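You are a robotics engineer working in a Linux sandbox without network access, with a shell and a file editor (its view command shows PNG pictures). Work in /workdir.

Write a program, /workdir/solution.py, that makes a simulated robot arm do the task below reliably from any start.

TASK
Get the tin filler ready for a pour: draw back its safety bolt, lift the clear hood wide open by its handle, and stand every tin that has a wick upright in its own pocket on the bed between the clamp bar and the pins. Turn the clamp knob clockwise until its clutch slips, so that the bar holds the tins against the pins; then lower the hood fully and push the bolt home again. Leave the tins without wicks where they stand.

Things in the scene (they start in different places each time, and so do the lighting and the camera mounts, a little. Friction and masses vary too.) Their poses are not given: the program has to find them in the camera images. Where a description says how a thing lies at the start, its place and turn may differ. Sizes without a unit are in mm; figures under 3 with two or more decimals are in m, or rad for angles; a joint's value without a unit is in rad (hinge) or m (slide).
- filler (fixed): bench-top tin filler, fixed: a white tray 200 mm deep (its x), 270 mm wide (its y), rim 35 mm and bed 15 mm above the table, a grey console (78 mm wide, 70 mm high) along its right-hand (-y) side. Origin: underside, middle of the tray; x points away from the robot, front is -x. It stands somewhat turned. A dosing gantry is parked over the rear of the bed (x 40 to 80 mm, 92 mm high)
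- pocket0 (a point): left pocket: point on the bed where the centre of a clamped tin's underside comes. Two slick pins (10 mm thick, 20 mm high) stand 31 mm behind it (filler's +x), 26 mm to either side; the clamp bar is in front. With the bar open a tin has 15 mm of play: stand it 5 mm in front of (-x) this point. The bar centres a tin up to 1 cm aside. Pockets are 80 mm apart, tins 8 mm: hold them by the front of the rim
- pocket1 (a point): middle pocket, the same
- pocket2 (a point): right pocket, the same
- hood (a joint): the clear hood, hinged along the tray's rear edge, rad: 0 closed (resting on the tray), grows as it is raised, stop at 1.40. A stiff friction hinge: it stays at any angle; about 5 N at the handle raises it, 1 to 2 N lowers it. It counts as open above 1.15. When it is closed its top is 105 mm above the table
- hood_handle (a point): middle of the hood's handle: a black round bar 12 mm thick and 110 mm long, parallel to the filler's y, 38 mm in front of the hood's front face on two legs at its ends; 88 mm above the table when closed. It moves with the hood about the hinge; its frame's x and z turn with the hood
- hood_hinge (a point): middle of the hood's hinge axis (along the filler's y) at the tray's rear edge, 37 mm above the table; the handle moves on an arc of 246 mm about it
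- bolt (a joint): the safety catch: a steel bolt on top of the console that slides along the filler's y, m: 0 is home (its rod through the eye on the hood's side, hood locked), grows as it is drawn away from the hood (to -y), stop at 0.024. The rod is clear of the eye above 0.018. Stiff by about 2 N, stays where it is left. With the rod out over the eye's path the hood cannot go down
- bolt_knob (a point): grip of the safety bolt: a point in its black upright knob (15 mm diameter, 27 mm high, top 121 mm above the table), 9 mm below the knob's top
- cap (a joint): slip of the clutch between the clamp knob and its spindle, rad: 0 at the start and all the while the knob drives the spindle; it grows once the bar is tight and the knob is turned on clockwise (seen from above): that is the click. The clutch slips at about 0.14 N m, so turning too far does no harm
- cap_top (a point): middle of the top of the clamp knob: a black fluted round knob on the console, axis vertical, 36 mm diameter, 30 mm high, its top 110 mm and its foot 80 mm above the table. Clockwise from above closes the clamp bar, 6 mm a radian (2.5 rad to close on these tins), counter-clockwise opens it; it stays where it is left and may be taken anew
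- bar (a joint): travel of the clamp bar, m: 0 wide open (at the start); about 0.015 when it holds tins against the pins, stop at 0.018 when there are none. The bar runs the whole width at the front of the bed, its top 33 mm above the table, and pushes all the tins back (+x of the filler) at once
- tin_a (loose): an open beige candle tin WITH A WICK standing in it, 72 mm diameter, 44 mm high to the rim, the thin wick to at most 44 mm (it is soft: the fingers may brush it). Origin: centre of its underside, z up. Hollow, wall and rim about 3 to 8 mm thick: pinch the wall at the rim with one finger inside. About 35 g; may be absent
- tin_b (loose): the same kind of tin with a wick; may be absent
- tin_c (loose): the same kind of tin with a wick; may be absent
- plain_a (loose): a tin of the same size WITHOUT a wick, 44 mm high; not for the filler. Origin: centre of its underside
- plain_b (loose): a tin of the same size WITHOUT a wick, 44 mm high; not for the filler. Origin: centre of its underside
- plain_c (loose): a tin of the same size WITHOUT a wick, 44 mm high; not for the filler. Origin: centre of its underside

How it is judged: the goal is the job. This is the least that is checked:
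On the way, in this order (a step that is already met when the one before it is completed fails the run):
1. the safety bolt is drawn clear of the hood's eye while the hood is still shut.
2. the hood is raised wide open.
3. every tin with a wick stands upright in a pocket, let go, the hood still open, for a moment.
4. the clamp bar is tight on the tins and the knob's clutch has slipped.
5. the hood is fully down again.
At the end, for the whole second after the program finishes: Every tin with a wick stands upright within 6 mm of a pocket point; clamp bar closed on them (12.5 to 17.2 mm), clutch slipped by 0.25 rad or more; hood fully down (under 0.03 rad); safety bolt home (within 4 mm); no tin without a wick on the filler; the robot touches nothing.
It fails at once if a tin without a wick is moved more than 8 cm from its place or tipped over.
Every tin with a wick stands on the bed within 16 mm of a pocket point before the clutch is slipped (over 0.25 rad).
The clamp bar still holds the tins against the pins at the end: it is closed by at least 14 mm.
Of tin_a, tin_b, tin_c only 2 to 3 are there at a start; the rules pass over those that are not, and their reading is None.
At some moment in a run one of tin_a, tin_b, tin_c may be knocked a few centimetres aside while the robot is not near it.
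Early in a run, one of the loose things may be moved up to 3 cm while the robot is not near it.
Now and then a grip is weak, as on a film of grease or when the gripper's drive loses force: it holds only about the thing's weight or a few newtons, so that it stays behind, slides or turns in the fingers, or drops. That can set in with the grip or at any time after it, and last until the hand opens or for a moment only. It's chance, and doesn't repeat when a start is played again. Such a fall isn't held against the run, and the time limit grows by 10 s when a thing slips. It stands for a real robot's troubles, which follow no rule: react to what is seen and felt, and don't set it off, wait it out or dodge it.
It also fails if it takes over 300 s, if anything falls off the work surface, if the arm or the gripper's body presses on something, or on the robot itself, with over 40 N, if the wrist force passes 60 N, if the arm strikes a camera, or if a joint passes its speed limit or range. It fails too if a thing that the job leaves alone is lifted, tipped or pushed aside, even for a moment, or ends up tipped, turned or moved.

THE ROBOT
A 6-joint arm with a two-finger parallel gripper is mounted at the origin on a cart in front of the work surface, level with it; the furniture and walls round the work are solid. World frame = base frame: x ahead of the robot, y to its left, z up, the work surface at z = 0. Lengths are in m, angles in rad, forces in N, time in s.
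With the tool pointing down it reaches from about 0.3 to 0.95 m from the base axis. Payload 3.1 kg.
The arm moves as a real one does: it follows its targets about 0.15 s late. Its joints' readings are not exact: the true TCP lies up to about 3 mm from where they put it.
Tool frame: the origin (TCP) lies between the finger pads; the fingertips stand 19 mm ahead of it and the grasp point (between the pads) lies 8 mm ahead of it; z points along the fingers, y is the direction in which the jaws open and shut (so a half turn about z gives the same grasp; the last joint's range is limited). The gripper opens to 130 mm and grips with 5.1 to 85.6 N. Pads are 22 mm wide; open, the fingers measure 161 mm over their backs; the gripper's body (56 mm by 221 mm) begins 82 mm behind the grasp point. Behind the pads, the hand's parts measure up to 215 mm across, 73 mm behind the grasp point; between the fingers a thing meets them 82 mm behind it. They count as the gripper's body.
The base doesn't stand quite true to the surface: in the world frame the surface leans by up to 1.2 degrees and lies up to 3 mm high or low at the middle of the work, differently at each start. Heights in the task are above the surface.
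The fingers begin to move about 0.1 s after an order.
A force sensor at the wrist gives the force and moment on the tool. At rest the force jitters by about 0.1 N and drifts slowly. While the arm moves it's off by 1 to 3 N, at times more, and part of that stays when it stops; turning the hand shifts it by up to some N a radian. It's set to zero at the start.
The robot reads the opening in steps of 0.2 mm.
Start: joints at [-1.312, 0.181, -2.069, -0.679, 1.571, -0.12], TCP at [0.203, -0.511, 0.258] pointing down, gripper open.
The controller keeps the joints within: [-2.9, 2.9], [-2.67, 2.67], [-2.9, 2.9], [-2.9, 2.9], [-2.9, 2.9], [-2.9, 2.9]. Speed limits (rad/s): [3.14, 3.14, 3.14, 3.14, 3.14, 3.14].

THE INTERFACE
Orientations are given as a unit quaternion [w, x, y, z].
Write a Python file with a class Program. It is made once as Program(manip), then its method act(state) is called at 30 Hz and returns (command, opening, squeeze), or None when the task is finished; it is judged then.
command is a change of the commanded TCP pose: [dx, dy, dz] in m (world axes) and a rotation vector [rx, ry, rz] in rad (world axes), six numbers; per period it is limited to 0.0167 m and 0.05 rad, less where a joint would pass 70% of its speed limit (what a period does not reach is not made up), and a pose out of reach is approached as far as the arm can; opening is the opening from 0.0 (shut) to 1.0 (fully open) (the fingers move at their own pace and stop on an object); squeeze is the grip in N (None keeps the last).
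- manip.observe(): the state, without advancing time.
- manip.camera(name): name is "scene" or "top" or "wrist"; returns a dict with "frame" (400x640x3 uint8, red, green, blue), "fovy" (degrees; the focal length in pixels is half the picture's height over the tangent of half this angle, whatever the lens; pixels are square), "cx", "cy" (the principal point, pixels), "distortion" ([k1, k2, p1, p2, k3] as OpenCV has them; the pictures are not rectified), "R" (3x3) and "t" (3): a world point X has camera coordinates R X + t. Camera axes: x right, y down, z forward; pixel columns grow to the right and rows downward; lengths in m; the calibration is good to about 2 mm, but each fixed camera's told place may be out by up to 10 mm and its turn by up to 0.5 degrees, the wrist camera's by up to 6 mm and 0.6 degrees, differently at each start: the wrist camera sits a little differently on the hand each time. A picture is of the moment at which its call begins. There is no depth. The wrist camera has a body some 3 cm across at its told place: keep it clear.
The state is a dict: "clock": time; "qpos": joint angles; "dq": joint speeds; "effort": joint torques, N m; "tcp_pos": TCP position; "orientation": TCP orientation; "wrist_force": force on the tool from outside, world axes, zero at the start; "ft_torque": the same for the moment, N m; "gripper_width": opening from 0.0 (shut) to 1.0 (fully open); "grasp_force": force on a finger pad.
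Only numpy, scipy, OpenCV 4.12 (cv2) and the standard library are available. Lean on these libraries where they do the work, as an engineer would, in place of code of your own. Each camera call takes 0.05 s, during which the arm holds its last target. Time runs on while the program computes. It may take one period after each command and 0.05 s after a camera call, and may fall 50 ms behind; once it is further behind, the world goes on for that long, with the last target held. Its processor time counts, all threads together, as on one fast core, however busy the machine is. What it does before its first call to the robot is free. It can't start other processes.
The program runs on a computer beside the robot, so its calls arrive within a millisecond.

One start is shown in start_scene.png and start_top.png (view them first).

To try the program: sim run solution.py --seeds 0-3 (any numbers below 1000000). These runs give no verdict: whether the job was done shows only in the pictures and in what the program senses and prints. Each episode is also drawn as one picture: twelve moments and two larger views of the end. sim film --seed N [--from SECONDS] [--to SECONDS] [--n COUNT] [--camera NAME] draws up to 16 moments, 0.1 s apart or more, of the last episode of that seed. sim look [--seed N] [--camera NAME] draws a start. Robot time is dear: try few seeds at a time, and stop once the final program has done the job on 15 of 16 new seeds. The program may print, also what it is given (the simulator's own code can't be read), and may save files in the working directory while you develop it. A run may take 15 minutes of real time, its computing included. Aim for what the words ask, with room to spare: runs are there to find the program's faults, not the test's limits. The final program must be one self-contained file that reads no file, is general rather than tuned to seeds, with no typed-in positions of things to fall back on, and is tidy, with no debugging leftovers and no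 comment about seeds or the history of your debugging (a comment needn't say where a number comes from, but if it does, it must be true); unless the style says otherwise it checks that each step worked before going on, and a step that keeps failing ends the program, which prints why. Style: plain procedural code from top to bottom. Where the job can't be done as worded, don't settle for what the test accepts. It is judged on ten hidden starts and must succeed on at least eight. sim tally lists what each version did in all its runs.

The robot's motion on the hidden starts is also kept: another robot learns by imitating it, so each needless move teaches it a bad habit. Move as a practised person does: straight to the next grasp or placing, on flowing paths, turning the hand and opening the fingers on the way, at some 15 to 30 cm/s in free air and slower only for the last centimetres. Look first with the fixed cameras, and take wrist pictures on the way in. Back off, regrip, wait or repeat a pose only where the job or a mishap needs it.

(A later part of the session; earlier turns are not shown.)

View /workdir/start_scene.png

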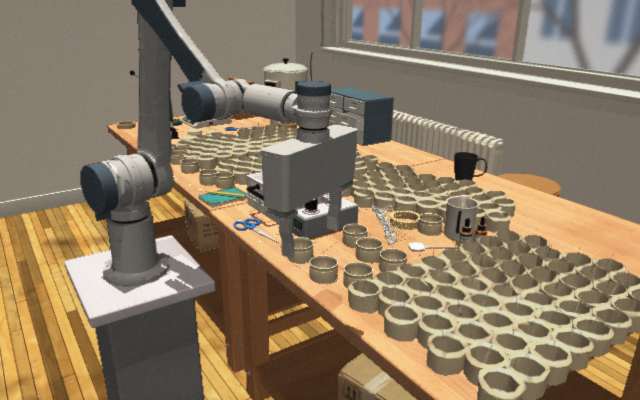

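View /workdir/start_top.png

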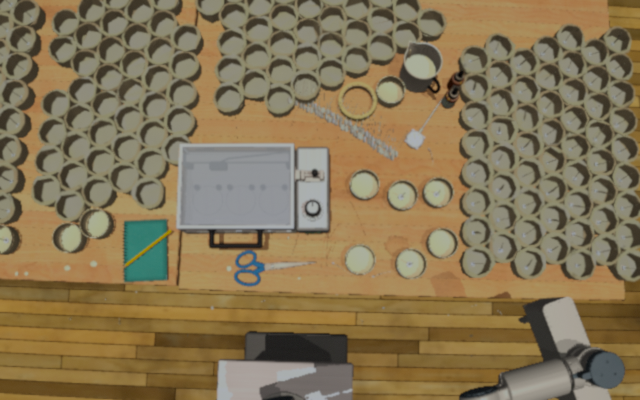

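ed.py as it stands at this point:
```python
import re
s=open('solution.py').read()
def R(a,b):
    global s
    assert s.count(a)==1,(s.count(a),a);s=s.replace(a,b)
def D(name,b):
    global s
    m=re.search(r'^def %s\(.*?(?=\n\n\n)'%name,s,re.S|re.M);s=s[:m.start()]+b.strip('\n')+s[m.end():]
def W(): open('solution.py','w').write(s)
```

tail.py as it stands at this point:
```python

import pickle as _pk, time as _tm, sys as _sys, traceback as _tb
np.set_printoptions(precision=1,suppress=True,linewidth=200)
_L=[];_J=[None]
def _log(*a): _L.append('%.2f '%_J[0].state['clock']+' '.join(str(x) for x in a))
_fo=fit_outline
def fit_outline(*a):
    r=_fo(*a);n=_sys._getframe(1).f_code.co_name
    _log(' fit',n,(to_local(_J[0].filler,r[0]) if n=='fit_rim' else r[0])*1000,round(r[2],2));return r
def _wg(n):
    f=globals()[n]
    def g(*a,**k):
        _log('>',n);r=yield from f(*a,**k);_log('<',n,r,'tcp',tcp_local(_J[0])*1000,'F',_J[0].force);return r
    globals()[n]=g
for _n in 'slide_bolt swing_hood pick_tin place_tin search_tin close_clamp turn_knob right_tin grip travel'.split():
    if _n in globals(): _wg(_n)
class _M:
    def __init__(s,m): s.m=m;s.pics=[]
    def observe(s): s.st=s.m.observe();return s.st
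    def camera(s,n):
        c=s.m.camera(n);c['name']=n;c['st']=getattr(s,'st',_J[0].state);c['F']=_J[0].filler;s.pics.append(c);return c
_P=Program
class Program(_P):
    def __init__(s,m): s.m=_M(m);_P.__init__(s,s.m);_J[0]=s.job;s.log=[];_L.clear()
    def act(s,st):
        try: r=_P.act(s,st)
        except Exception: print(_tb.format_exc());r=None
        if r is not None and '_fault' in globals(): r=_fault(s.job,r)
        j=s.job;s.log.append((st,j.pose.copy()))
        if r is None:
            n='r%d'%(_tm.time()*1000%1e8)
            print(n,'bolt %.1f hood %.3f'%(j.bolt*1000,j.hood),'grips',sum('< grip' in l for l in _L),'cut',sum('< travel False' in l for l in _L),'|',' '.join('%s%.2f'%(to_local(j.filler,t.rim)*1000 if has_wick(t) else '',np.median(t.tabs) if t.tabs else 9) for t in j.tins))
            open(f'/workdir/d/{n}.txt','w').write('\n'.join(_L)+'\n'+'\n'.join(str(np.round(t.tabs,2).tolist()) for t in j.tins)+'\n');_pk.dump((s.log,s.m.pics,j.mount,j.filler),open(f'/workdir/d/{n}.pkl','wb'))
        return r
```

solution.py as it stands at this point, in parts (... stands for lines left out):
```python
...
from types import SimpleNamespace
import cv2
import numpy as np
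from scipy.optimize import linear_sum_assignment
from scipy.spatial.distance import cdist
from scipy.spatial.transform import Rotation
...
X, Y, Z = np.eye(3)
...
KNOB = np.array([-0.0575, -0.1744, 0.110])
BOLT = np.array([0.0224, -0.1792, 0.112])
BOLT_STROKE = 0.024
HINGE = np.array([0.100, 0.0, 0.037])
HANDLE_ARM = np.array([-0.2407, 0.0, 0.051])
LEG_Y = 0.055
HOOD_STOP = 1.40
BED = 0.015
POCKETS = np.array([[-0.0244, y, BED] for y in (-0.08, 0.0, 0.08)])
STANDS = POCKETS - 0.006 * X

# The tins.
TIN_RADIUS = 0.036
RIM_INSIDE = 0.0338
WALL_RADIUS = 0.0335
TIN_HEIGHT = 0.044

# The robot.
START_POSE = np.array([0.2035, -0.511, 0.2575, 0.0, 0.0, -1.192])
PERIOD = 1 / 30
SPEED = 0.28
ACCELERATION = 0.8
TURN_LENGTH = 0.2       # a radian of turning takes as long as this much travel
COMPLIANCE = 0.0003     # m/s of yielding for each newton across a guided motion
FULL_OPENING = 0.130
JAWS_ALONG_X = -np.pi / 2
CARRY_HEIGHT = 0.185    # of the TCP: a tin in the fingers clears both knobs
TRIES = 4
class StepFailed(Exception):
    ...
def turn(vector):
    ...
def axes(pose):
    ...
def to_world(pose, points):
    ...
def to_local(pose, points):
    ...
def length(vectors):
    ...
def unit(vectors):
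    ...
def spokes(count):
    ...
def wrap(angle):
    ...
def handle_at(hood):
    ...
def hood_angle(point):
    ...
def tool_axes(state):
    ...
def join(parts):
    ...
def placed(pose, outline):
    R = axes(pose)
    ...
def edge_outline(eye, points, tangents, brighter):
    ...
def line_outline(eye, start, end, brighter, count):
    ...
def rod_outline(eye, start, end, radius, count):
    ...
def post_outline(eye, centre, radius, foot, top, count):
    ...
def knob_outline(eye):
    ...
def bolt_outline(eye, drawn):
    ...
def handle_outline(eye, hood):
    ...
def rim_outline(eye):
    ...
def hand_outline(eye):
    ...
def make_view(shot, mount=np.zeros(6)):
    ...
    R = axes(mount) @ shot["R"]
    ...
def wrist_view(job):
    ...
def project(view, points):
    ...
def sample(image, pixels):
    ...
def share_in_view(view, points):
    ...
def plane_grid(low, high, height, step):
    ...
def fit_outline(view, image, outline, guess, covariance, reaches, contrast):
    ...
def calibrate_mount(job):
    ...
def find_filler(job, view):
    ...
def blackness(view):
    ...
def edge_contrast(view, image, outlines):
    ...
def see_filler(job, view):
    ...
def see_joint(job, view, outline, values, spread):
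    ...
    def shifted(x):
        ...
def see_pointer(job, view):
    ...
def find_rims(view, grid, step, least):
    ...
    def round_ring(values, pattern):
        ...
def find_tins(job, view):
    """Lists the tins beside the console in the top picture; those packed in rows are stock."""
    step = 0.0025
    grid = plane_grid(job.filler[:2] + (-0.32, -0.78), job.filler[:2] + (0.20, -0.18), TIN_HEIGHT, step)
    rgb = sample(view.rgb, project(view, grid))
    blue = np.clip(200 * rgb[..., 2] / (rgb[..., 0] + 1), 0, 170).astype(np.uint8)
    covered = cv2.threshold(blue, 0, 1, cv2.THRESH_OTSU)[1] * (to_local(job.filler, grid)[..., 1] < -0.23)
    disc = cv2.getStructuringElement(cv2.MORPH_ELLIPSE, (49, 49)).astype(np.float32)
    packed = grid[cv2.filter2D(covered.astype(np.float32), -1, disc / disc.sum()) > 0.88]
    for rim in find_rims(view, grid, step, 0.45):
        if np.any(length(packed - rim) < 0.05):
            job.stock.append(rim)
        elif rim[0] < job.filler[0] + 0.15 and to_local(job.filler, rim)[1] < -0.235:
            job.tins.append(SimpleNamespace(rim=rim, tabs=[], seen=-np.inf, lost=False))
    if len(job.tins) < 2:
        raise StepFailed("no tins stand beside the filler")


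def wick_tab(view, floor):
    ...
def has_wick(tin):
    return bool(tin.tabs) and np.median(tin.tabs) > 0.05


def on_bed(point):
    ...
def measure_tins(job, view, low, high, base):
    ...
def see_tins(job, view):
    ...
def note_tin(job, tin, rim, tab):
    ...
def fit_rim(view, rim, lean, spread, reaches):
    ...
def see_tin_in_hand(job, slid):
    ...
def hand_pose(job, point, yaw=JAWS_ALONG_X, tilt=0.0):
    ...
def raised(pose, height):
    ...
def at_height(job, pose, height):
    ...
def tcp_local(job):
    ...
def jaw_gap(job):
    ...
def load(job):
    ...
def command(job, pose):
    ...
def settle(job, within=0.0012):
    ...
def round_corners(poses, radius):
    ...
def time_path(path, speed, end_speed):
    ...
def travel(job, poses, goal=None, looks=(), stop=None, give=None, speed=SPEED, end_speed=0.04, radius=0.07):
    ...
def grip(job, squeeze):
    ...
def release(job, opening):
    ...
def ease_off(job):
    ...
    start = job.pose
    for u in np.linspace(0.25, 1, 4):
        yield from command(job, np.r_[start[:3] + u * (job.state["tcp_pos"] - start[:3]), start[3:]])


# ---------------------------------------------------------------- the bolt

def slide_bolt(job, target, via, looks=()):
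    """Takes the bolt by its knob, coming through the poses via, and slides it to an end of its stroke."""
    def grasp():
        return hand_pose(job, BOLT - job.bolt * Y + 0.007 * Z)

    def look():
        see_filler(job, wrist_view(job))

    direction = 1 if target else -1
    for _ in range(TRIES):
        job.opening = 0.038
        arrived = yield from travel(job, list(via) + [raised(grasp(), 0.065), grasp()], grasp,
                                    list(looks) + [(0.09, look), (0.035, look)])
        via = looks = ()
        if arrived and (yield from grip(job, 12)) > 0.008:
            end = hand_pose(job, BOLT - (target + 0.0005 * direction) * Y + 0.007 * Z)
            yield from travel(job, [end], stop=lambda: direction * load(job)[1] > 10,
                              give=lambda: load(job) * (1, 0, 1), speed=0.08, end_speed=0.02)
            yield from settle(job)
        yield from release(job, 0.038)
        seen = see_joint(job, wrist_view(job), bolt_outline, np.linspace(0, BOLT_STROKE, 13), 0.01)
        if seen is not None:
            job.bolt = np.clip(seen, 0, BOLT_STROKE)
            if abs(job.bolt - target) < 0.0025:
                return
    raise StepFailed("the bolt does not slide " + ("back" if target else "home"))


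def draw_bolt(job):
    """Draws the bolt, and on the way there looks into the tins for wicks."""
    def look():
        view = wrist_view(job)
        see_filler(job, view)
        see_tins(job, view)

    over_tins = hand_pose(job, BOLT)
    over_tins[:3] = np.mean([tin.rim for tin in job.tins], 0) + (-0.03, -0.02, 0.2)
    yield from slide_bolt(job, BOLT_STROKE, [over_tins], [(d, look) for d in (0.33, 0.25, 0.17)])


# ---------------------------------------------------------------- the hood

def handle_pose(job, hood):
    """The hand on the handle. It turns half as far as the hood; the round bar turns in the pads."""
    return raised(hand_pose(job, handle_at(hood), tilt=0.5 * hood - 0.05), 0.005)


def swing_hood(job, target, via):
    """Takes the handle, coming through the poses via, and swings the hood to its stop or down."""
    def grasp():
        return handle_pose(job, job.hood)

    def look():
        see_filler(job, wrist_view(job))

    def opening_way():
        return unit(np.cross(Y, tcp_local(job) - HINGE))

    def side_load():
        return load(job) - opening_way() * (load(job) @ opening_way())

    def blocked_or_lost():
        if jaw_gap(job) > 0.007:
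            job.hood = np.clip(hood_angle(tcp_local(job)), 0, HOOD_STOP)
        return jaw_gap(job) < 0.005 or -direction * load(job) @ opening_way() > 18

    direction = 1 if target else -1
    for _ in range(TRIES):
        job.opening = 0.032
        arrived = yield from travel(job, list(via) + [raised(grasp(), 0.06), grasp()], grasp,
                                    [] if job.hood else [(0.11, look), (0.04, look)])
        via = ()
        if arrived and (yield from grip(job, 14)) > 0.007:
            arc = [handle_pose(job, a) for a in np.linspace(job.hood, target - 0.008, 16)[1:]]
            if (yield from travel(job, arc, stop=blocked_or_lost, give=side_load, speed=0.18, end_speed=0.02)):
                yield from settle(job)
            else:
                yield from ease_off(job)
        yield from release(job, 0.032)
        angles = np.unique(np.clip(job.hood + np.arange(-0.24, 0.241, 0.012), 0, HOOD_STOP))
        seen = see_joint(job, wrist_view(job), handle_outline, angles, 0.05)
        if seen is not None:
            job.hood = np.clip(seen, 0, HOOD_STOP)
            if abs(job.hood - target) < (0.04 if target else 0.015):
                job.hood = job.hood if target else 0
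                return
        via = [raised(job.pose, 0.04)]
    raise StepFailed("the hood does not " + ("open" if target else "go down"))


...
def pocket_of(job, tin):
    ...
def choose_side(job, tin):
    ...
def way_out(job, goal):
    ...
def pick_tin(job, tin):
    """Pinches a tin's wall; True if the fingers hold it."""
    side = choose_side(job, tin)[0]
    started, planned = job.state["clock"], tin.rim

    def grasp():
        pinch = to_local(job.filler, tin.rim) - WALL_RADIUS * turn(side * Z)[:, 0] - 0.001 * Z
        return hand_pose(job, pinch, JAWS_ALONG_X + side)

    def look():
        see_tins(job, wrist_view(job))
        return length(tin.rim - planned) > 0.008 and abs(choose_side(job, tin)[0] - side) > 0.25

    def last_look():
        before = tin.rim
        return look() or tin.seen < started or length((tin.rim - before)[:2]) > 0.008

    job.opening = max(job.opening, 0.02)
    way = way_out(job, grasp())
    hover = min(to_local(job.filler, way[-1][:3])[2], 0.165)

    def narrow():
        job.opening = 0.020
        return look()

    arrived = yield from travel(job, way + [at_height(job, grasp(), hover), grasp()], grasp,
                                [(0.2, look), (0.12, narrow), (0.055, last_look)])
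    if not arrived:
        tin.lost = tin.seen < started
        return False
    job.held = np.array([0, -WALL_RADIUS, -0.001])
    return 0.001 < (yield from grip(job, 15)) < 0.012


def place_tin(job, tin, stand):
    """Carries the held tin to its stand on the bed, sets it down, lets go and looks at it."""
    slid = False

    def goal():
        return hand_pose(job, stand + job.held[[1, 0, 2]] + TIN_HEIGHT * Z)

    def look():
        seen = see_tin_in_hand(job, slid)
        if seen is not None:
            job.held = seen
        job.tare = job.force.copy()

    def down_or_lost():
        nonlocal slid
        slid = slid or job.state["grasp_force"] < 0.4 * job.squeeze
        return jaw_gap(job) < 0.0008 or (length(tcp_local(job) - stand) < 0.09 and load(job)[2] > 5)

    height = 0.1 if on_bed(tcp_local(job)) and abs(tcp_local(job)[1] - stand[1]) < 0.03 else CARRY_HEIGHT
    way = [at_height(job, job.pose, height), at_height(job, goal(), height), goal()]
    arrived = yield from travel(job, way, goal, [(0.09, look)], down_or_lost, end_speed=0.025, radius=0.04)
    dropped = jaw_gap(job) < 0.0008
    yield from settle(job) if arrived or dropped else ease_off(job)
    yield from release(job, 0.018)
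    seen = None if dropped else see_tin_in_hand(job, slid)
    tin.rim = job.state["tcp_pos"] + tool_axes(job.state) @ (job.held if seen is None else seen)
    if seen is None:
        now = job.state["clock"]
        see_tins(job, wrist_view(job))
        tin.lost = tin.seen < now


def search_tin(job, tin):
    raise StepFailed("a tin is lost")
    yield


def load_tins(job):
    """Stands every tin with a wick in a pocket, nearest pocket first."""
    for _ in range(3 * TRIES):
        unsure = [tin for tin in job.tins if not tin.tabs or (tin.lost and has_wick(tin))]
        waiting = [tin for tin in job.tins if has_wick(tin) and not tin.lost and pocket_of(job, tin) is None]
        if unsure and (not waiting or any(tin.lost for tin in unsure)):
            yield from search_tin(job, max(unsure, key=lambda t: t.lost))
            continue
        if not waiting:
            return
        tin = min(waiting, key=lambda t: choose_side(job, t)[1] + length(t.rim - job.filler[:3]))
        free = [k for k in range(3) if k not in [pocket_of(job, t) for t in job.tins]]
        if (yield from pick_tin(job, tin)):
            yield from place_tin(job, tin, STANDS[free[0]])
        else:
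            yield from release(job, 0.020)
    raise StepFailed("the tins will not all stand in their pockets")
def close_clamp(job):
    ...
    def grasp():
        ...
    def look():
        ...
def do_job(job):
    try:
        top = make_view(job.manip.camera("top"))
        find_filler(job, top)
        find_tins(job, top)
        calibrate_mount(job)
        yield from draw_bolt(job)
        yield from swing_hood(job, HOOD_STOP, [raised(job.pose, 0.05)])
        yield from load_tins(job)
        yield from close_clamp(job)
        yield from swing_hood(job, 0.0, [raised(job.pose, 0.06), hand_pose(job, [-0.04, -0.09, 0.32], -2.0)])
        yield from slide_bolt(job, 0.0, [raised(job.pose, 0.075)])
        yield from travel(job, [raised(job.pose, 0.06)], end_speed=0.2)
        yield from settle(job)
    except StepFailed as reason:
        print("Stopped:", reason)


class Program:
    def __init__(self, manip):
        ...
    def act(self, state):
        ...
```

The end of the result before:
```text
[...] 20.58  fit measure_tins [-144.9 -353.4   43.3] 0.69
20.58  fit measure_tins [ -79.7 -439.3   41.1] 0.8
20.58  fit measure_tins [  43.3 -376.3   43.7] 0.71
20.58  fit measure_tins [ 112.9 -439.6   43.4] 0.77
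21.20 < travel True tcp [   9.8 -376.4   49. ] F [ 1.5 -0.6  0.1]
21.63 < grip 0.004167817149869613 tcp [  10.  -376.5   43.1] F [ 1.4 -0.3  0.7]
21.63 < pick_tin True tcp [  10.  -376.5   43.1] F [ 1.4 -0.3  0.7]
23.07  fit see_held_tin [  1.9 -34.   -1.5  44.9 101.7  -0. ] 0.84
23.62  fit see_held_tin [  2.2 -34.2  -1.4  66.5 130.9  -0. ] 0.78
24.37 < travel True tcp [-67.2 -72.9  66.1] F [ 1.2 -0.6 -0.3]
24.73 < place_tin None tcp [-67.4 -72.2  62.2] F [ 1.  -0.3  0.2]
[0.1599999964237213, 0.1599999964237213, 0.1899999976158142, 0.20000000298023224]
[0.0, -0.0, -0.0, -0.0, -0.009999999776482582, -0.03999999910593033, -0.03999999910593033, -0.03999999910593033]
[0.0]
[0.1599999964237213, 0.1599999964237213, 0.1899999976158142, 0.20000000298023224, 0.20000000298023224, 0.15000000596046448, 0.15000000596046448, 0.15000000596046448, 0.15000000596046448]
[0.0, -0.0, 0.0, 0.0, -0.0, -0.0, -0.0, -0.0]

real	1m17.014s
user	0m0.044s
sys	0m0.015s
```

```bash
cd /workdir; p=$(sim film --seed 0 --from 29.5 --to 32.8 --n 12 | grep -o '/workdir.*png'); cp $p a.png
```

View /workdir/a.png

View /workdir/pics/film_20_0.png

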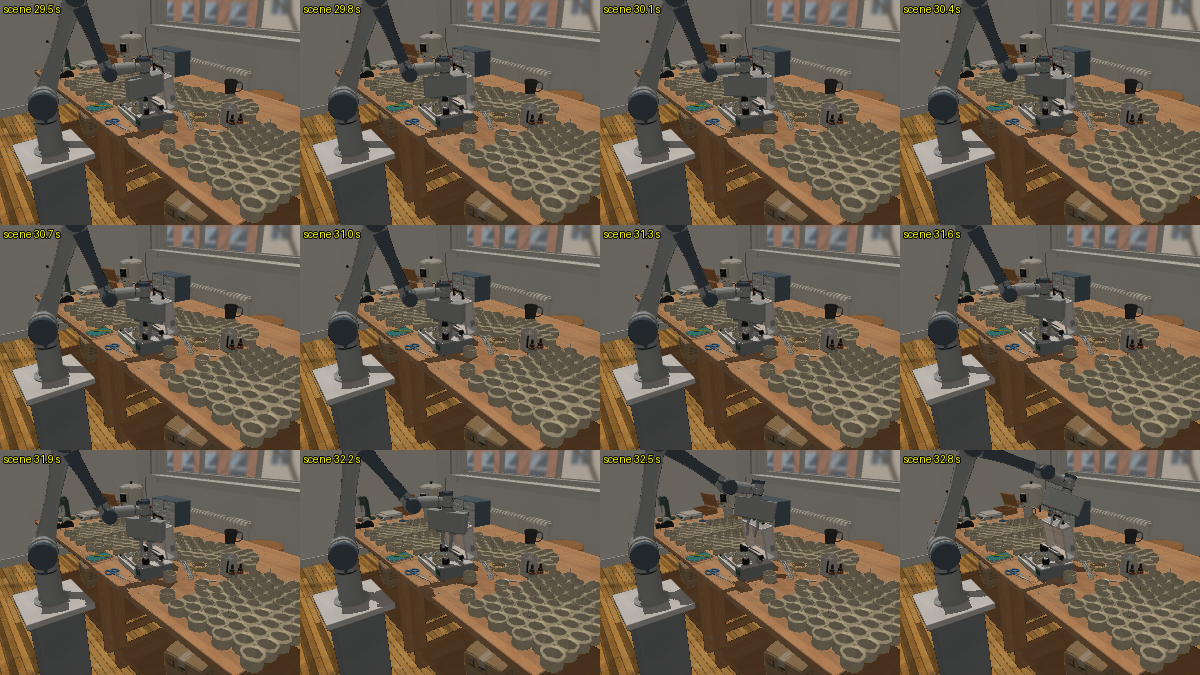

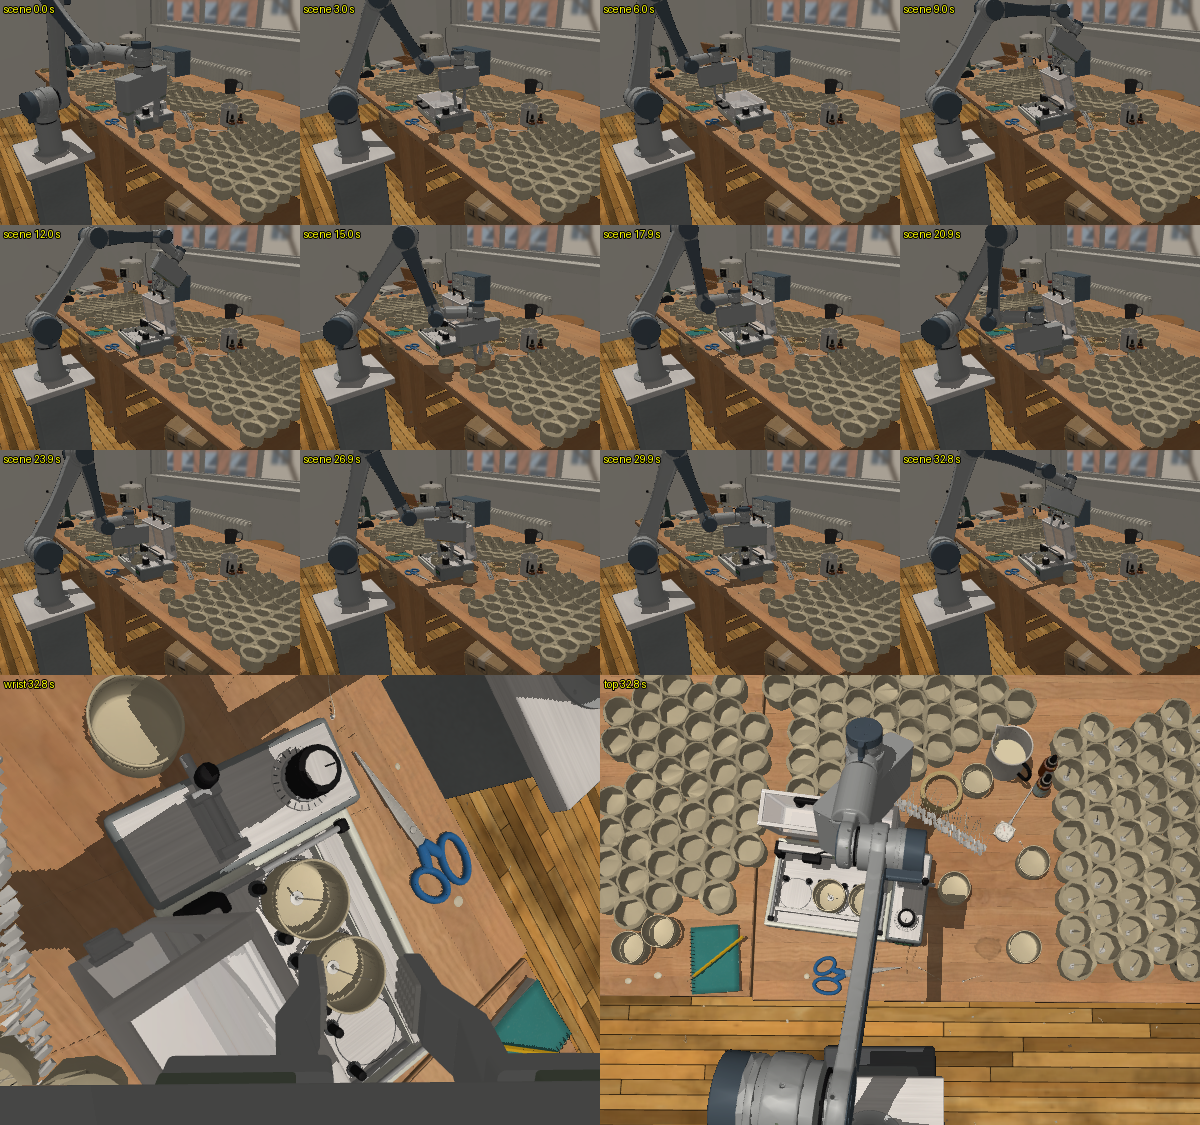

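```bash
cd /workdir; p=$(sim film --seed 0 --from 32.0 --to 32.82 --n 9 --camera wrist| grep -o '/workdir.*png'); cp $p a.png;p=$(sim film --seed 0 --from 32.5 --to 32.82 --n 4| grep -o '/workdir.*png'); cp $p b.png; python3 - <<'E'
from solution import *
np.set_printoptions(precision=3,suppress=True)
j=SimpleNamespace(filler=np.array([.56,.09,0,0,0,-.12]))
p=hand_pose(j,KNOB,-2.63);g=handle_pose(j,1.39)
P=time_path(round_corners([p,raised(p,.06),hand_pose(j,[-.04,-.09,.32],-2),raised(g,.06),g],.07),.28,.04)
print(np.c_[to_local(j.filler,P[:,:3]),P[:,3:]][::4])
E
```

View /workdir/a.png

View /workdir/b.png

```text
[[-0.058 -0.174  0.111  0.     0.    -2.75 ]
 [-0.058 -0.174  0.121  0.     0.    -2.75 ]
 [-0.057 -0.174  0.145  0.     0.    -2.748]
 [-0.056 -0.165  0.18   0.     0.    -2.68 ]
 [-0.052 -0.15   0.213  0.     0.    -2.565]
 [-0.049 -0.132  0.246  0.     0.    -2.432]
 [-0.043 -0.113  0.277  0.001  0.006 -2.296]
 [-0.028 -0.093  0.304  0.006  0.047 -2.16 ]
 [-0.002 -0.073  0.32   0.016  0.132 -2.044]
 [ 0.03  -0.056  0.326  0.029  0.242 -1.958]
 [ 0.064 -0.04   0.328  0.043  0.356 -1.881]
 [ 0.097 -0.024  0.331  0.057  0.472 -1.804]
 [ 0.123 -0.009  0.329  0.069  0.575 -1.735]
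 [ 0.132 -0.001  0.318  0.077  0.634 -1.695]
 [ 0.122  0.     0.303  0.077  0.64  -1.691]
 [ 0.114  0.     0.293  0.077  0.64  -1.691]
 [ 0.11  -0.     0.287  0.077  0.64  -1.691]]
```

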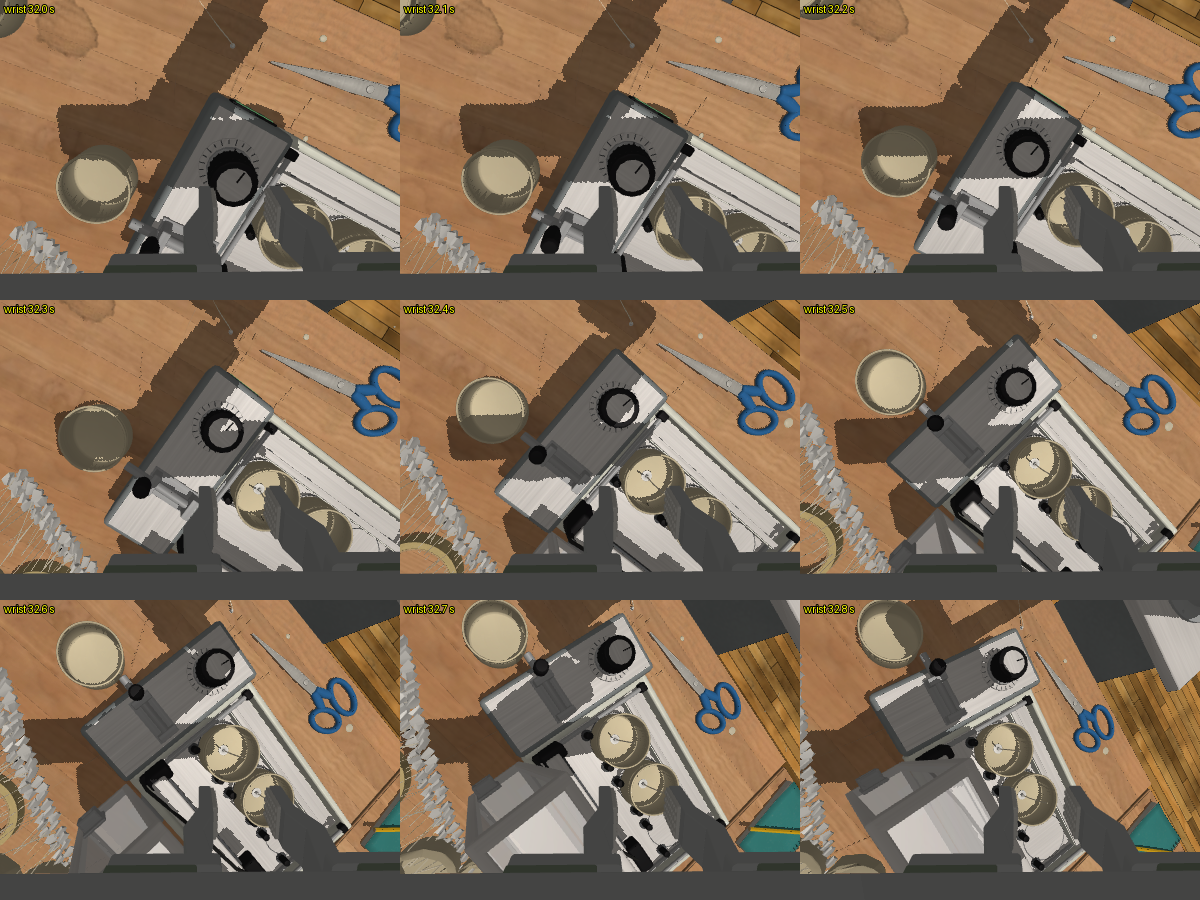

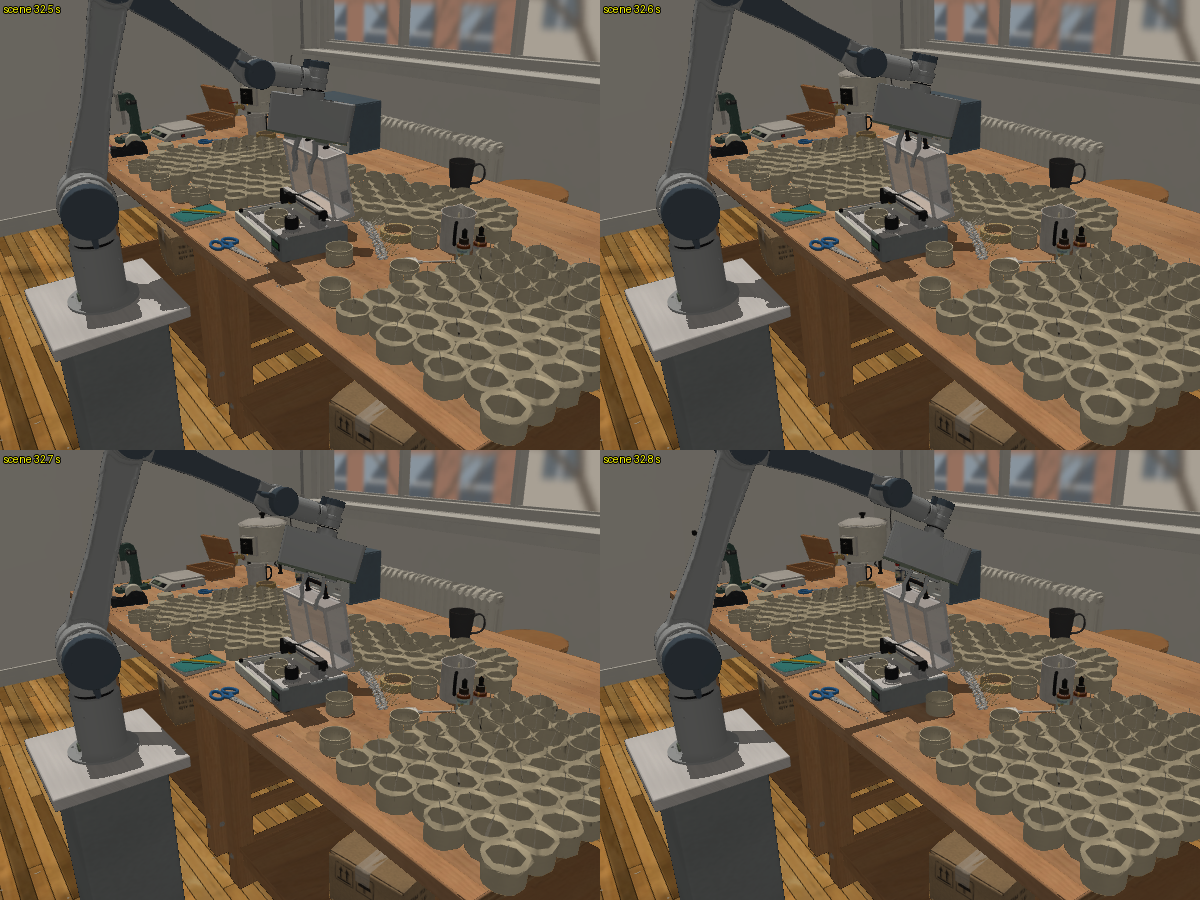

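```bash
cd /workdir; python3 - <<'E'
from ed import *
D('travel','''
def travel(job, poses, goal=None, looks=(), opening=None, stop=None, give=None,
           speed=SPEED, end_speed=0.04, radius=0.07):
    """Moves through poses in one flowing motion; False if it was cut short.

    looks are (distance from the end, function) pairs, each called once on the way; after each the
    rest of the path is eased over to goal(). The fingers go to the opening once they are clear of
    where they were. A look that returns True ends the motion, as do stop() and a hard push. The
    path yields to the part of the force that give() returns (in the filler's axes).
    """
    path = time_path(round_corners([job.pose] + list(poses), radius), speed, end_speed)
    left = np.r_[np.cumsum(length(np.diff(path[:, :3], axis=0))[::-1])[::-1], 0]
    due = {int(np.argmax(left <= distance)): look for distance, look in looks}
    hard_push = max(35 if give else 15, length(job.force) + 5)
    for k in range(len(path)):
        if opening and left[k] <= max(left[0] - 0.045, left[0] / 2):
            job.opening = opening
        if k in due:
            if due[k]():
                return False
            if goal:
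                shift = goal() - path[-1]
                ticks = max(min(12, len(path) - k), int(length(shift[:3]) / 0.003))
                u = np.minimum(np.arange(1, len(path) - k + 1) / ticks, 1)[:, None]
                path[k:] += u * u * (3 - 2 * u) * shift
        if give:
            path[k:, :3] += COMPLIANCE * PERIOD * axes(job.filler) @ give()
        yield from command(job, path[k])
        if (stop and stop()) or length(job.force) > hard_push:
            yield from halt(job)
            return False
    return True


def way_to(job, grasp, hover):
    """Poses that take the empty hand to a grasp, clear of the filler, ending with a descent from hover."""
    here, there = to_local(job.filler, job.pose[:3]), to_local(job.filler, grasp[:3])
    aside = length(to_local(grasp, job.pose[:3])[:2])
    if aside < 0.005:
        return [grasp]
    if length(job.pose[3:5]) > 0.15:
        way = [raised(job.pose, 0.04 if aside > 0.05 else 0.02)]
        if here[2] > 0.23 and there[1] < -0.15:
            way.append(hand_pose(job, [min(there[0], 0.04) / 2 + 0.04, -0.2, 0.3]))
    else:
        way = [at_height(job, job.pose, max(here[2], 0.165 if aside > 0.05 else there[2] + 0.045))]
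        if there[2] > 0.23:
            way.append(hand_pose(job, [-0.04, -0.09, 0.33], JAWS_ALONG_X - 0.3))
    return way + [raised(grasp, hover if aside > 0.05 else 0.045), grasp]
''')
D('ease_off','''
def halt(job):
    """After a motion was cut short: if the hand presses on something, takes the target back to it."""
    if length(load(job)) > 4:
        back = job.state["tcp_pos"] - job.pose[:3]
        count = int(length(back) / 0.008) + 1
        for _ in range(count):
            yield from command(job, job.pose + np.r_[back / count, 0, 0, 0])
    yield from settle(job)
''')
R('''def slide_bolt(job, target, via, looks=()):
    """Takes the bolt by its knob, coming through the poses via, and slides it to an end of its stroke."""''','''def slide_bolt(job, target, via=None, looks=()):
    """Takes the bolt by its knob and slides it to an end of its stroke."""''')
R('''        job.opening = 0.038
        arrived = yield from travel(job, list(via) + [raised(grasp(), 0.065), grasp()], grasp,
                                    list(looks) + [(0.09, look), (0.035, look)])
        via = looks = ()
''','''        way = way_to(job, grasp(), 0.06)
        if via is not None:
            way[0] = via
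        arrived = yield from travel(job, way, grasp, [*looks, (0.1, look), (0.04, look), (0.015, look)], 0.038)
        via, looks = None, ()
''')
R("BOLT_STROKE, [over_tins],","BOLT_STROKE, over_tins,")
R('''def swing_hood(job, target, via):
    """Takes the handle, coming through the poses via, and swings the hood to its stop or down."""''','''def swing_hood(job, target, looks=()):
    """Takes the hood by its handle and swings it up to its stop, or down."""''')
R('''        job.opening = 0.032
        arrived = yield from travel(job, list(via) + [raised(grasp(), 0.06), grasp()], grasp,
                                    [] if job.hood else [(0.11, look), (0.04, look)])
        via = ()
''','''        arrived = yield from travel(job, way_to(job, grasp(), 0.06), grasp,
                                    looks if job.hood else [(0.11, look), (0.04, look)], 0.032)
        looks = ()
''')
R("        via = [raised(job.pose, 0.04)]\n","")
D('way_out','#X');R("#X\n\n\n","")
R('''    job.opening = max(job.opening, 0.02)
    way = way_out(job, grasp())
    hover = min(to_local(job.filler, way[-1][:3])[2], 0.165)

    def narrow():
        job.opening = 0.020
        return look()

    arrived = yield from travel(job, way + [at_height(job, grasp(), hover), grasp()], grasp,
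                                [(0.2, look), (0.12, narrow), (0.055, last_look)])
''','''    way = way_to(job, grasp(), 0.11)
    looks = [(0.2, look), (0.12, look), (0.05, last_look)] if length(job.pose[:3] - grasp()[:3]) > 0.01 else []
    arrived = yield from travel(job, way, grasp, looks, 0.020)
''')
R("    arrived = yield from travel(job, way, goal, [(0.09","    yield from travel(job, way, goal, [(0.09")
R("    yield from settle(job) if arrived or dropped else ease_off(job)\n","    yield from settle(job)\n")
D('see_tins','''
def see_tins(job, view, margin=0.09):
    """Updates the tins that a wrist picture shows, following any that have been knocked aside."""
    shown = [share_in_view(view, tin.rim + TIN_RADIUS * spokes(12)) for tin in job.tins]
    places = np.array([to_local(job.filler, tin.rim) for tin, share in zip(job.tins, shown) if share > 0.3])
    if not len(places):
        return
    low, high = places.min(0)[:2] - margin, places.max(0)[:2] + margin
    found = measure_tins(job, view, low, high, 0.0)
    low, high = np.maximum(low, (-0.13, -0.15)), np.minimum(high, (0.07, 0.15))
    if min(high - low) > 2 * TIN_RADIUS:
        found += measure_tins(job, view, low, high, BED)
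    for tin, share in zip(job.tins, shown):
        tin.misses += share > 0.9
    if found:
        cost = cdist([rim[:2] for rim, _ in found], [rim[:2] for rim in [t.rim for t in job.tins] + job.stock])
        for i, (_, tab) in enumerate(found):
            for k, tin in enumerate(job.tins):
                if tab is not None and len(tin.tabs) > 1 and (tab > WICK_BLUE) != has_wick(tin):
                    cost[i, k] += 0.06
                elif tab is not None and tab > WICK_BLUE and tin.lost:
                    cost[i, k] = min(cost[i, k], 0.05)
        for i, k in zip(*linear_sum_assignment(np.minimum(cost, 0.07))):
            if k < len(job.tins) and cost[i, k] < 0.07:
                tin, (rim, tab) = job.tins[k], found[i]
                tin.rim, tin.seen, tin.misses, tin.lost = rim, job.state["clock"], 0, False
                tin.tabs += [] if tab is None else [tab]
    for tin in job.tins:
        tin.lost = tin.lost or (has_wick(tin) and tin.misses > 2)
''')
D('note_tin','#X');R("#X\n\n\n","")
R("seen=-np.inf, lost","seen=-np.inf, misses=0, lost");R("np.median(tin.tabs) > 0.05","np.median(tin.tabs) > WICK_BLUE")
R("TIN_HEIGHT = 0.044\n","TIN_HEIGHT = 0.044\nWICK_BLUE = 0.07        # a wick's metal tab is bluer than the tin's floor by more than this log ratio\n")
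D('search_tin','''
def search_tin(job, tin):
    """Looks down from higher up for a tin that was dropped or knocked, or not yet looked into."""
    last = to_local(job.filler, tin.rim)
    for dx, dy in ((0, 0.07), (-0.04, 0.18), (-0.04, -0.06)):
        y = last[1] + dy
        x = np.clip(last[0] - 0.02 + dx, -0.15, -0.065 if y > -0.2 else 0.1)
        vantage = hand_pose(job, [x, y, 0.22])
        yield from travel(job, [at_height(job, job.pose, max(tcp_local(job)[2], 0.18)), vantage], end_speed=0.2)
        yield from settle(job, 0.005)
        see_tins(job, wrist_view(job), margin=0.2)
        if tin.tabs and not tin.lost:
            return
    if tin.seen > 0:
        raise StepFailed("a tin is not to be seen standing upright")
    job.tins = [t for t in job.tins if t is not tin]
''')
D('close_clamp','''
def tins_loaded(job):
    return all(pocket_of(job, tin) is not None for tin in job.tins if has_wick(tin))


def knob_pose(job):
    """The hand on the knob, turned well counter-clockwise so that one stroke closes the clamp."""
    return hand_pose(job, KNOB - 0.003 * Z, 0.45 - job.filler[5])


def reach_knob(job):
    """Goes to the knob, looking at the bed on the way; False if a tin has left its pocket."""
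    def look():
        view = wrist_view(job)
        see_filler(job, view)
        see_tins(job, view)
        return not tins_loaded(job)

    return (yield from travel(job, way_to(job, knob_pose(job), 0.06), lambda: knob_pose(job),
                              [(d, look) for d in (0.24, 0.16, 0.09, 0.025)], 0.056))


def close_clamp(job):
    """Turns the knob clockwise until its pointer has gone further than the bar alone would allow."""
    yield from settle(job, 0.004)
    turned, pointer = 0.0, see_pointer(job, wrist_view(job))
    for _ in range(TRIES):
        stroke = CLAMP_TURN - turned
        short = stroke - (2.75 - job.state["qpos"][5])
        if short > 0.1:
            yield from travel(job, [job.pose + [0, 0, 0, 0, 0, short]], end_speed=0.2)
        if (yield from grip(job, 20)) > 0.03:
            yield from travel(job, [job.pose - [0, 0, 0, 0, 0, stroke]], give=lambda: load(job), end_speed=0.2)
            yield from settle(job, 0)
        yield from release(job, 0.056)
        before, pointer = pointer, see_pointer(job, wrist_view(job))
        turned += stroke / 2 + wrap(before - pointer - stroke / 2)
        if turned > CLAMP_TURN - 0.2:
            return
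    raise StepFailed("the clamp knob does not turn far enough")


def check_clamped(job):
    """Looks whether the bar has pushed the tins back against the pins."""
    now = job.state["clock"]
    see_tins(job, wrist_view(job))
    for tin in job.tins:
        if has_wick(tin) and tin.seen == now and min(length((to_local(job.filler, tin.rim) - POCKETS)[:, :2])) > 0.008:
            raise StepFailed("the clamp does not hold a tin against its pins")
''')
R("BED = 0.015\n","CLAMP_TURN = 3.4        # 2.5 rad close the bar; the rest slips the clutch\nBED = 0.015\n")
R('''        yield from swing_hood(job, HOOD_STOP, [raised(job.pose, 0.05)])
        yield from load_tins(job)
''','''        yield from swing_hood(job, HOOD_STOP)
        for _ in range(TRIES):
            yield from load_tins(job)
            if (yield from reach_knob(job)):
                break
        else:
            raise StepFailed("the knob cannot be reached with all tins in their pockets")
''')
R("0.0, [raised(job.pose, 0.06), hand_pose(job, [-0.04, -0.09, 0.32], -2.0)])","0.0, [(0.17, lambda: check_clamped(job))])")
R("slide_bolt(job, 0.0, [raised(job.pose, 0.075)])","slide_bolt(job, 0.0)")
W()
t=open('tail.py').read()
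t=t.replace("        if r is None:\n","        if r is None or (length(st['wrist_force'])>35 and not hasattr(s,'hit') and not setattr(s,'hit',1)):\n").replace("np.round(t.tabs,2)","np.round(np.array(t.tabs,float),2)")
open('tail.py','w').write(t)
E
time ./go 0-3; grep -v '> ' $(ls -t d/r*.txt|head -1)
```

```text
seed 0: ran (15.9 s)
  peaks : {'wrist_N': 26.22, 'joint_speed': 0.51}
    Traceback (most recent call last):
      File "/workdir/dev.py", line 975, in act
        try: r=_P.act(s,st)
               ~~~~~~^^^^^^
      File "/workdir/dev.py", line 949, in act
        return next(self.commands, None)
      File "/workdir/dev.py", line 924, in do_job
        yield from load_tins(job)
      File "/workdir/dev.py", line 855, in load_tins
        yield from place_tin(job, tin, STANDS[free[0]])
      File "/workdir/dev.py", line 962, in g
        _log('>',n);r=yield from f(*a,**k);_log('<',n,r,'tcp',tcp_local(_J[0])*1000,'F',_J[0].force);return r
                      ^^^^^^^^^^^^^^^^^^^^
      File "/workdir/dev.py", line 813, in place_tin
        yield from travel(job, way, goal, [(0.09, look)], down_or_lost, end_speed=0.025, radius=0.04)
      File "/workdir/dev.py", line 962, in g
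        _log('>',n);r=yield from f(*a,**k);_log('<',n,r,'tcp',tcp_local(_J[0])*1000,'F',_J[0].force);return r
                      ^^^^^^^^^^^^^^^^^^^^
      File "/workdir/dev.py", line 591, in travel
        yield from command(job, path[k])
      File "/workdir/dev.py", line 519, in command
        yield change, job.opening / FULL_OPENING, job.squeeze
                      ~~~~~~~~~~~~^~~~~~~~~~~~~~
    TypeError: unsupported operand type(s) for /: 'function' and 'float'
    
    r18414266 bolt 24.0 hood 1.386 grips 4 cut 0 | [-145.4 -352.8   42.7]0.17 -0.00 0.00 [  47.5 -376.7   44.2]0.16 -0.00
seed 1: ran (16.17 s)
  peaks : {'wrist_N': 21.03, 'joint_speed': 0.54}
    Traceback (most recent call last):
      File "/workdir/dev.py", line 975, in act
        try: r=_P.act(s,st)
               ~~~~~~^^^^^^
      File "/workdir/dev.py", line 949, in act
        return next(self.commands, None)
      File "/workdir/dev.py", line 924, in do_job
        yield from load_tins(job)
      File "/workdir/dev.py", line 855, in load_tins
        yield from place_tin(job, tin, STANDS[free[0]])
      File "/workdir/dev.py", line 962, in g
        _log('>',n);r=yield from f(*a,**k);_log('<',n,r,'tcp',tcp_local(_J[0])*1000,'F',_J[0].force);return r
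                      ^^^^^^^^^^^^^^^^^^^^
      File "/workdir/dev.py", line 813, in place_tin
        yield from travel(job, way, goal, [(0.09, look)], down_or_lost, end_speed=0.025, radius=0.04)
      File "/workdir/dev.py", line 962, in g
        _log('>',n);r=yield from f(*a,**k);_log('<',n,r,'tcp',tcp_local(_J[0])*1000,'F',_J[0].force);return r
                      ^^^^^^^^^^^^^^^^^^^^
      File "/workdir/dev.py", line 591, in travel
        yield from command(job, path[k])
      File "/workdir/dev.py", line 519, in command
        yield change, job.opening / FULL_OPENING, job.squeeze
                      ~~~~~~~~~~~~^~~~~~~~~~~~~~
    TypeError: unsupported operand type(s) for /: 'function' and 'float'
    
    r18415507 bolt 23.8 hood 1.387 grips 4 cut 0 | -0.00 -0.00 [ -96.6 -357.9   43.6]0.16 [ -51.5 -453.4   45. ]0.15 -0.00
seed 2: ran (15.93 s)
  peaks : {'wrist_N': 29.25, 'joint_speed': 0.51}
    Traceback (most recent call last):
      File "/workdir/dev.py", line 975, in act
        try: r=_P.act(s,st)
               ~~~~~~^^^^^^
      File "/workdir/dev.py", line 949, in act
        return next(self.commands, None)
      File "/workdir/dev.py", line 924, in do_job
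        yield from load_tins(job)
      File "/workdir/dev.py", line 855, in load_tins
        yield from place_tin(job, tin, STANDS[free[0]])
      File "/workdir/dev.py", line 962, in g
        _log('>',n);r=yield from f(*a,**k);_log('<',n,r,'tcp',tcp_local(_J[0])*1000,'F',_J[0].force);return r
                      ^^^^^^^^^^^^^^^^^^^^
      File "/workdir/dev.py", line 813, in place_tin
        yield from travel(job, way, goal, [(0.09, look)], down_or_lost, end_speed=0.025, radius=0.04)
      File "/workdir/dev.py", line 962, in g
        _log('>',n);r=yield from f(*a,**k);_log('<',n,r,'tcp',tcp_local(_J[0])*1000,'F',_J[0].force);return r
                      ^^^^^^^^^^^^^^^^^^^^
      File "/workdir/dev.py", line 591, in travel
        yield from command(job, path[k])
      File "/workdir/dev.py", line 519, in command
        yield change, job.opening / FULL_OPENING, job.squeeze
                      ~~~~~~~~~~~~^~~~~~~~~~~~~~
    TypeError: unsupported operand type(s) for /: 'function' and 'float'
    
    r18424134 bolt 24.0 hood 1.383 grips 4 cut 0 | [-124.2 -369.3   43.1]0.17 [ -90.3 -280.8   41. ]0.13 -0.00 -0.00 -0.01
seed 3: ran (15.83 s)
  peaks : {'wrist_N': 29.87, 'joint_speed': 0.55}
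    Traceback (most recent call last):
      File "/workdir/dev.py", line 975, in act
        try: r=_P.act(s,st)
               ~~~~~~^^^^^^
      File "/workdir/dev.py", line 949, in act
        return next(self.commands, None)
      File "/workdir/dev.py", line 924, in do_job
        yield from load_tins(job)
      File "/workdir/dev.py", line 855, in load_tins
        yield from place_tin(job, tin, STANDS[free[0]])
      File "/workdir/dev.py", line 962, in g
        _log('>',n);r=yield from f(*a,**k);_log('<',n,r,'tcp',tcp_local(_J[0])*1000,'F',_J[0].force);return r
                      ^^^^^^^^^^^^^^^^^^^^
      File "/workdir/dev.py", line 813, in place_tin
        yield from travel(job, way, goal, [(0.09, look)], down_or_lost, end_speed=0.025, radius=0.04)
      File "/workdir/dev.py", line 962, in g
        _log('>',n);r=yield from f(*a,**k);_log('<',n,r,'tcp',tcp_local(_J[0])*1000,'F',_J[0].force);return r
                      ^^^^^^^^^^^^^^^^^^^^
      File "/workdir/dev.py", line 591, in travel
        yield from command(job, path[k])
      File "/workdir/dev.py", line 519, in command
        yield change, job.opening / FULL_OPENING, job.squeeze
                      ~~~~~~~~~~~~^~~~~~~~~~~~~~
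    TypeError: unsupported operand type(s) for /: 'function' and 'float'
    
    r18415277 bolt 24.0 hood 1.379 grips 4 cut 0 | -0.00 [-124.4 -271.5   42.1]0.15 0.00 -0.00 [   2.2 -270.3   43.5]0.15 [  67.3 -422.1   46.1]0.15
seed 0 drawn, picture: /workdir/pics/film_24_0.png
seed 1 drawn, picture: /workdir/pics/film_24_1.png
seed 2 drawn, picture: /workdir/pics/film_24_2.png
seed 3 drawn, picture: /workdir/pics/film_24_3.png
4 run
0.00  fit find_filler [ 560.6   93.1    0.     0.     0.  -111.1] 0.95
0.00  fit calibrate_mount [2.4 3.7 1.3 0.3 1.7 5.1] 0.96
1.30  fit fit_rim [-131.  -372.1   43.8] 0.49
1.30  fit fit_rim [  15.4 -361.1   42.5] 0.6
1.30  fit fit_rim [  27.1 -270.7   43.7] 0.51
1.30  fit fit_rim [  40.4 -439.4   42.2] 0.52
1.65  fit fit_rim [-131.3 -372.1   41.8] 0.6
1.65  fit fit_rim [ -97.5 -283.9   43.6] 0.61
1.65  fit fit_rim [  16.7 -361.    42.3] 0.62
1.65  fit fit_rim [  29.3 -270.3   42. ] 0.65
1.65  fit fit_rim [  41.1 -439.    42.8] 0.52
1.97  fit fit_rim [-130.  -371.5   40.9] 0.73
1.97  fit fit_rim [ -97.7 -284.2   42.2] 0.5
1.97  fit fit_rim [  17.7 -360.7   42.3] 0.67
1.97  fit fit_rim [  29.7 -270.9   42.9] 0.54
1.97  fit fit_rim [  43.8 -438.6   39.9] 0.67
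2.57  fit see_filler [549.6  92.4   0.2  10.    0.8 -99.7] 0.9
2.78  fit see_filler [549.2  92.4   0.2  15.    5.2 -99.3] 1.0
3.10 < travel True tcp [  23.9 -177.   126.6] F [-0.3 -0.2 -0.3]
3.43 < grip 0.014477680625862863 tcp [  22.5 -178.9  119.4] F [-0.5 -0.1  0.9]
4.00 < travel True tcp [  22.2 -200.4  119.4] F [1.3 1.6 3. ]
4.37  fit see_joint [24.2 -0.2  0.   0. ] 0.93
4.37 < slide_bolt None tcp [  21.5 -205.2  118.8] F [-0.  -0.3  0.1]
5.45  fit see_filler [549.   94.5  -0.9  15.9   9.9 -98.2] 0.71
5.77  fit see_filler [548.8  95.1  -0.5  17.7   9.9 -98.1] 0.63
6.28 < travel True tcp [-139.1   -0.5  100.4] F [-0.3 -0.6 -0.4]
6.65 < grip 0.011626016260162603 tcp [-139.4   -0.3   94.1] F [ 5.8  0.7 -3.3]
9.02 < travel True tcp [102.7  -2.7 294.1] F [-3.9 -1.4  9.9]
9.58  fit see_joint [1346.    -0.2   -1.4   -1.2] 1.0
9.90 < travel True tcp [103.4  -1.5 289. ] F [ 0.1 -0.5 -0.5]
10.20 < grip 0.011626016260162603 tcp [ 99.7  -1.1 286.4] F [ 1.3 -0.9 -0.1]
10.57 < travel True tcp [106.1  -1.1 286.5] F [-3.2 -1.6 -6.4]
11.13  fit see_joint [1383.4   -0.3   -1.6   -1.3] 1.0
11.13 < swing_hood None tcp [110.4   0.9 287.7] F [-0.4 -0.6 -0.4]
12.75  fit fit_rim [-124.2 -370.8   43.6] 0.85
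12.75  fit fit_rim [ -90.6 -282.1   41.4] 0.8
12.75  fit fit_rim [  25.4 -360.7   43.7] 0.77
12.75  fit fit_rim [  39.  -270.3   41.9] 0.77
13.10  fit fit_rim [-124.5 -370.1   42.5] 0.76
13.10  fit fit_rim [ -90.7 -281.5   41.2] 0.72
13.10  fit fit_rim [  25.4 -360.    41.7] 0.9
13.10  fit fit_rim [  39.2 -269.5   41.2] 0.75
13.38  fit fit_rim [-124.2 -369.3   43.1] 0.75
13.38  fit fit_rim [ -90.3 -280.8   41. ] 0.68
13.38  fit fit_rim [  26.1 -359.4   41.5] 0.77
13.38  fit fit_rim [  40.  -268.5   41. ] 0.82
13.93 < travel True tcp [-121.1 -282.    47.4] F [-0.  -0.3 -0.4]
14.30 < grip 0.004606534744592729 tcp [-122.9 -281.2   40.6] F [ 0.1 -0.4  1. ]
14.30 < pick_tin True tcp [-122.9 -281.2   40.6] F [ 0.1 -0.4  1. ]
[0.16, 0.18, 0.17, 0.18]
[0.08, 0.17, 0.16, 0.11]
[-0.01, -0.02, -0.0, 0.0, 0.0, 0.0]
[-0.0, -0.0, 0.0]
[-0.02, -0.02, -0.0, -0.0]

real	0m58.477s
user	0m0.041s
sys	0m0.014s
```

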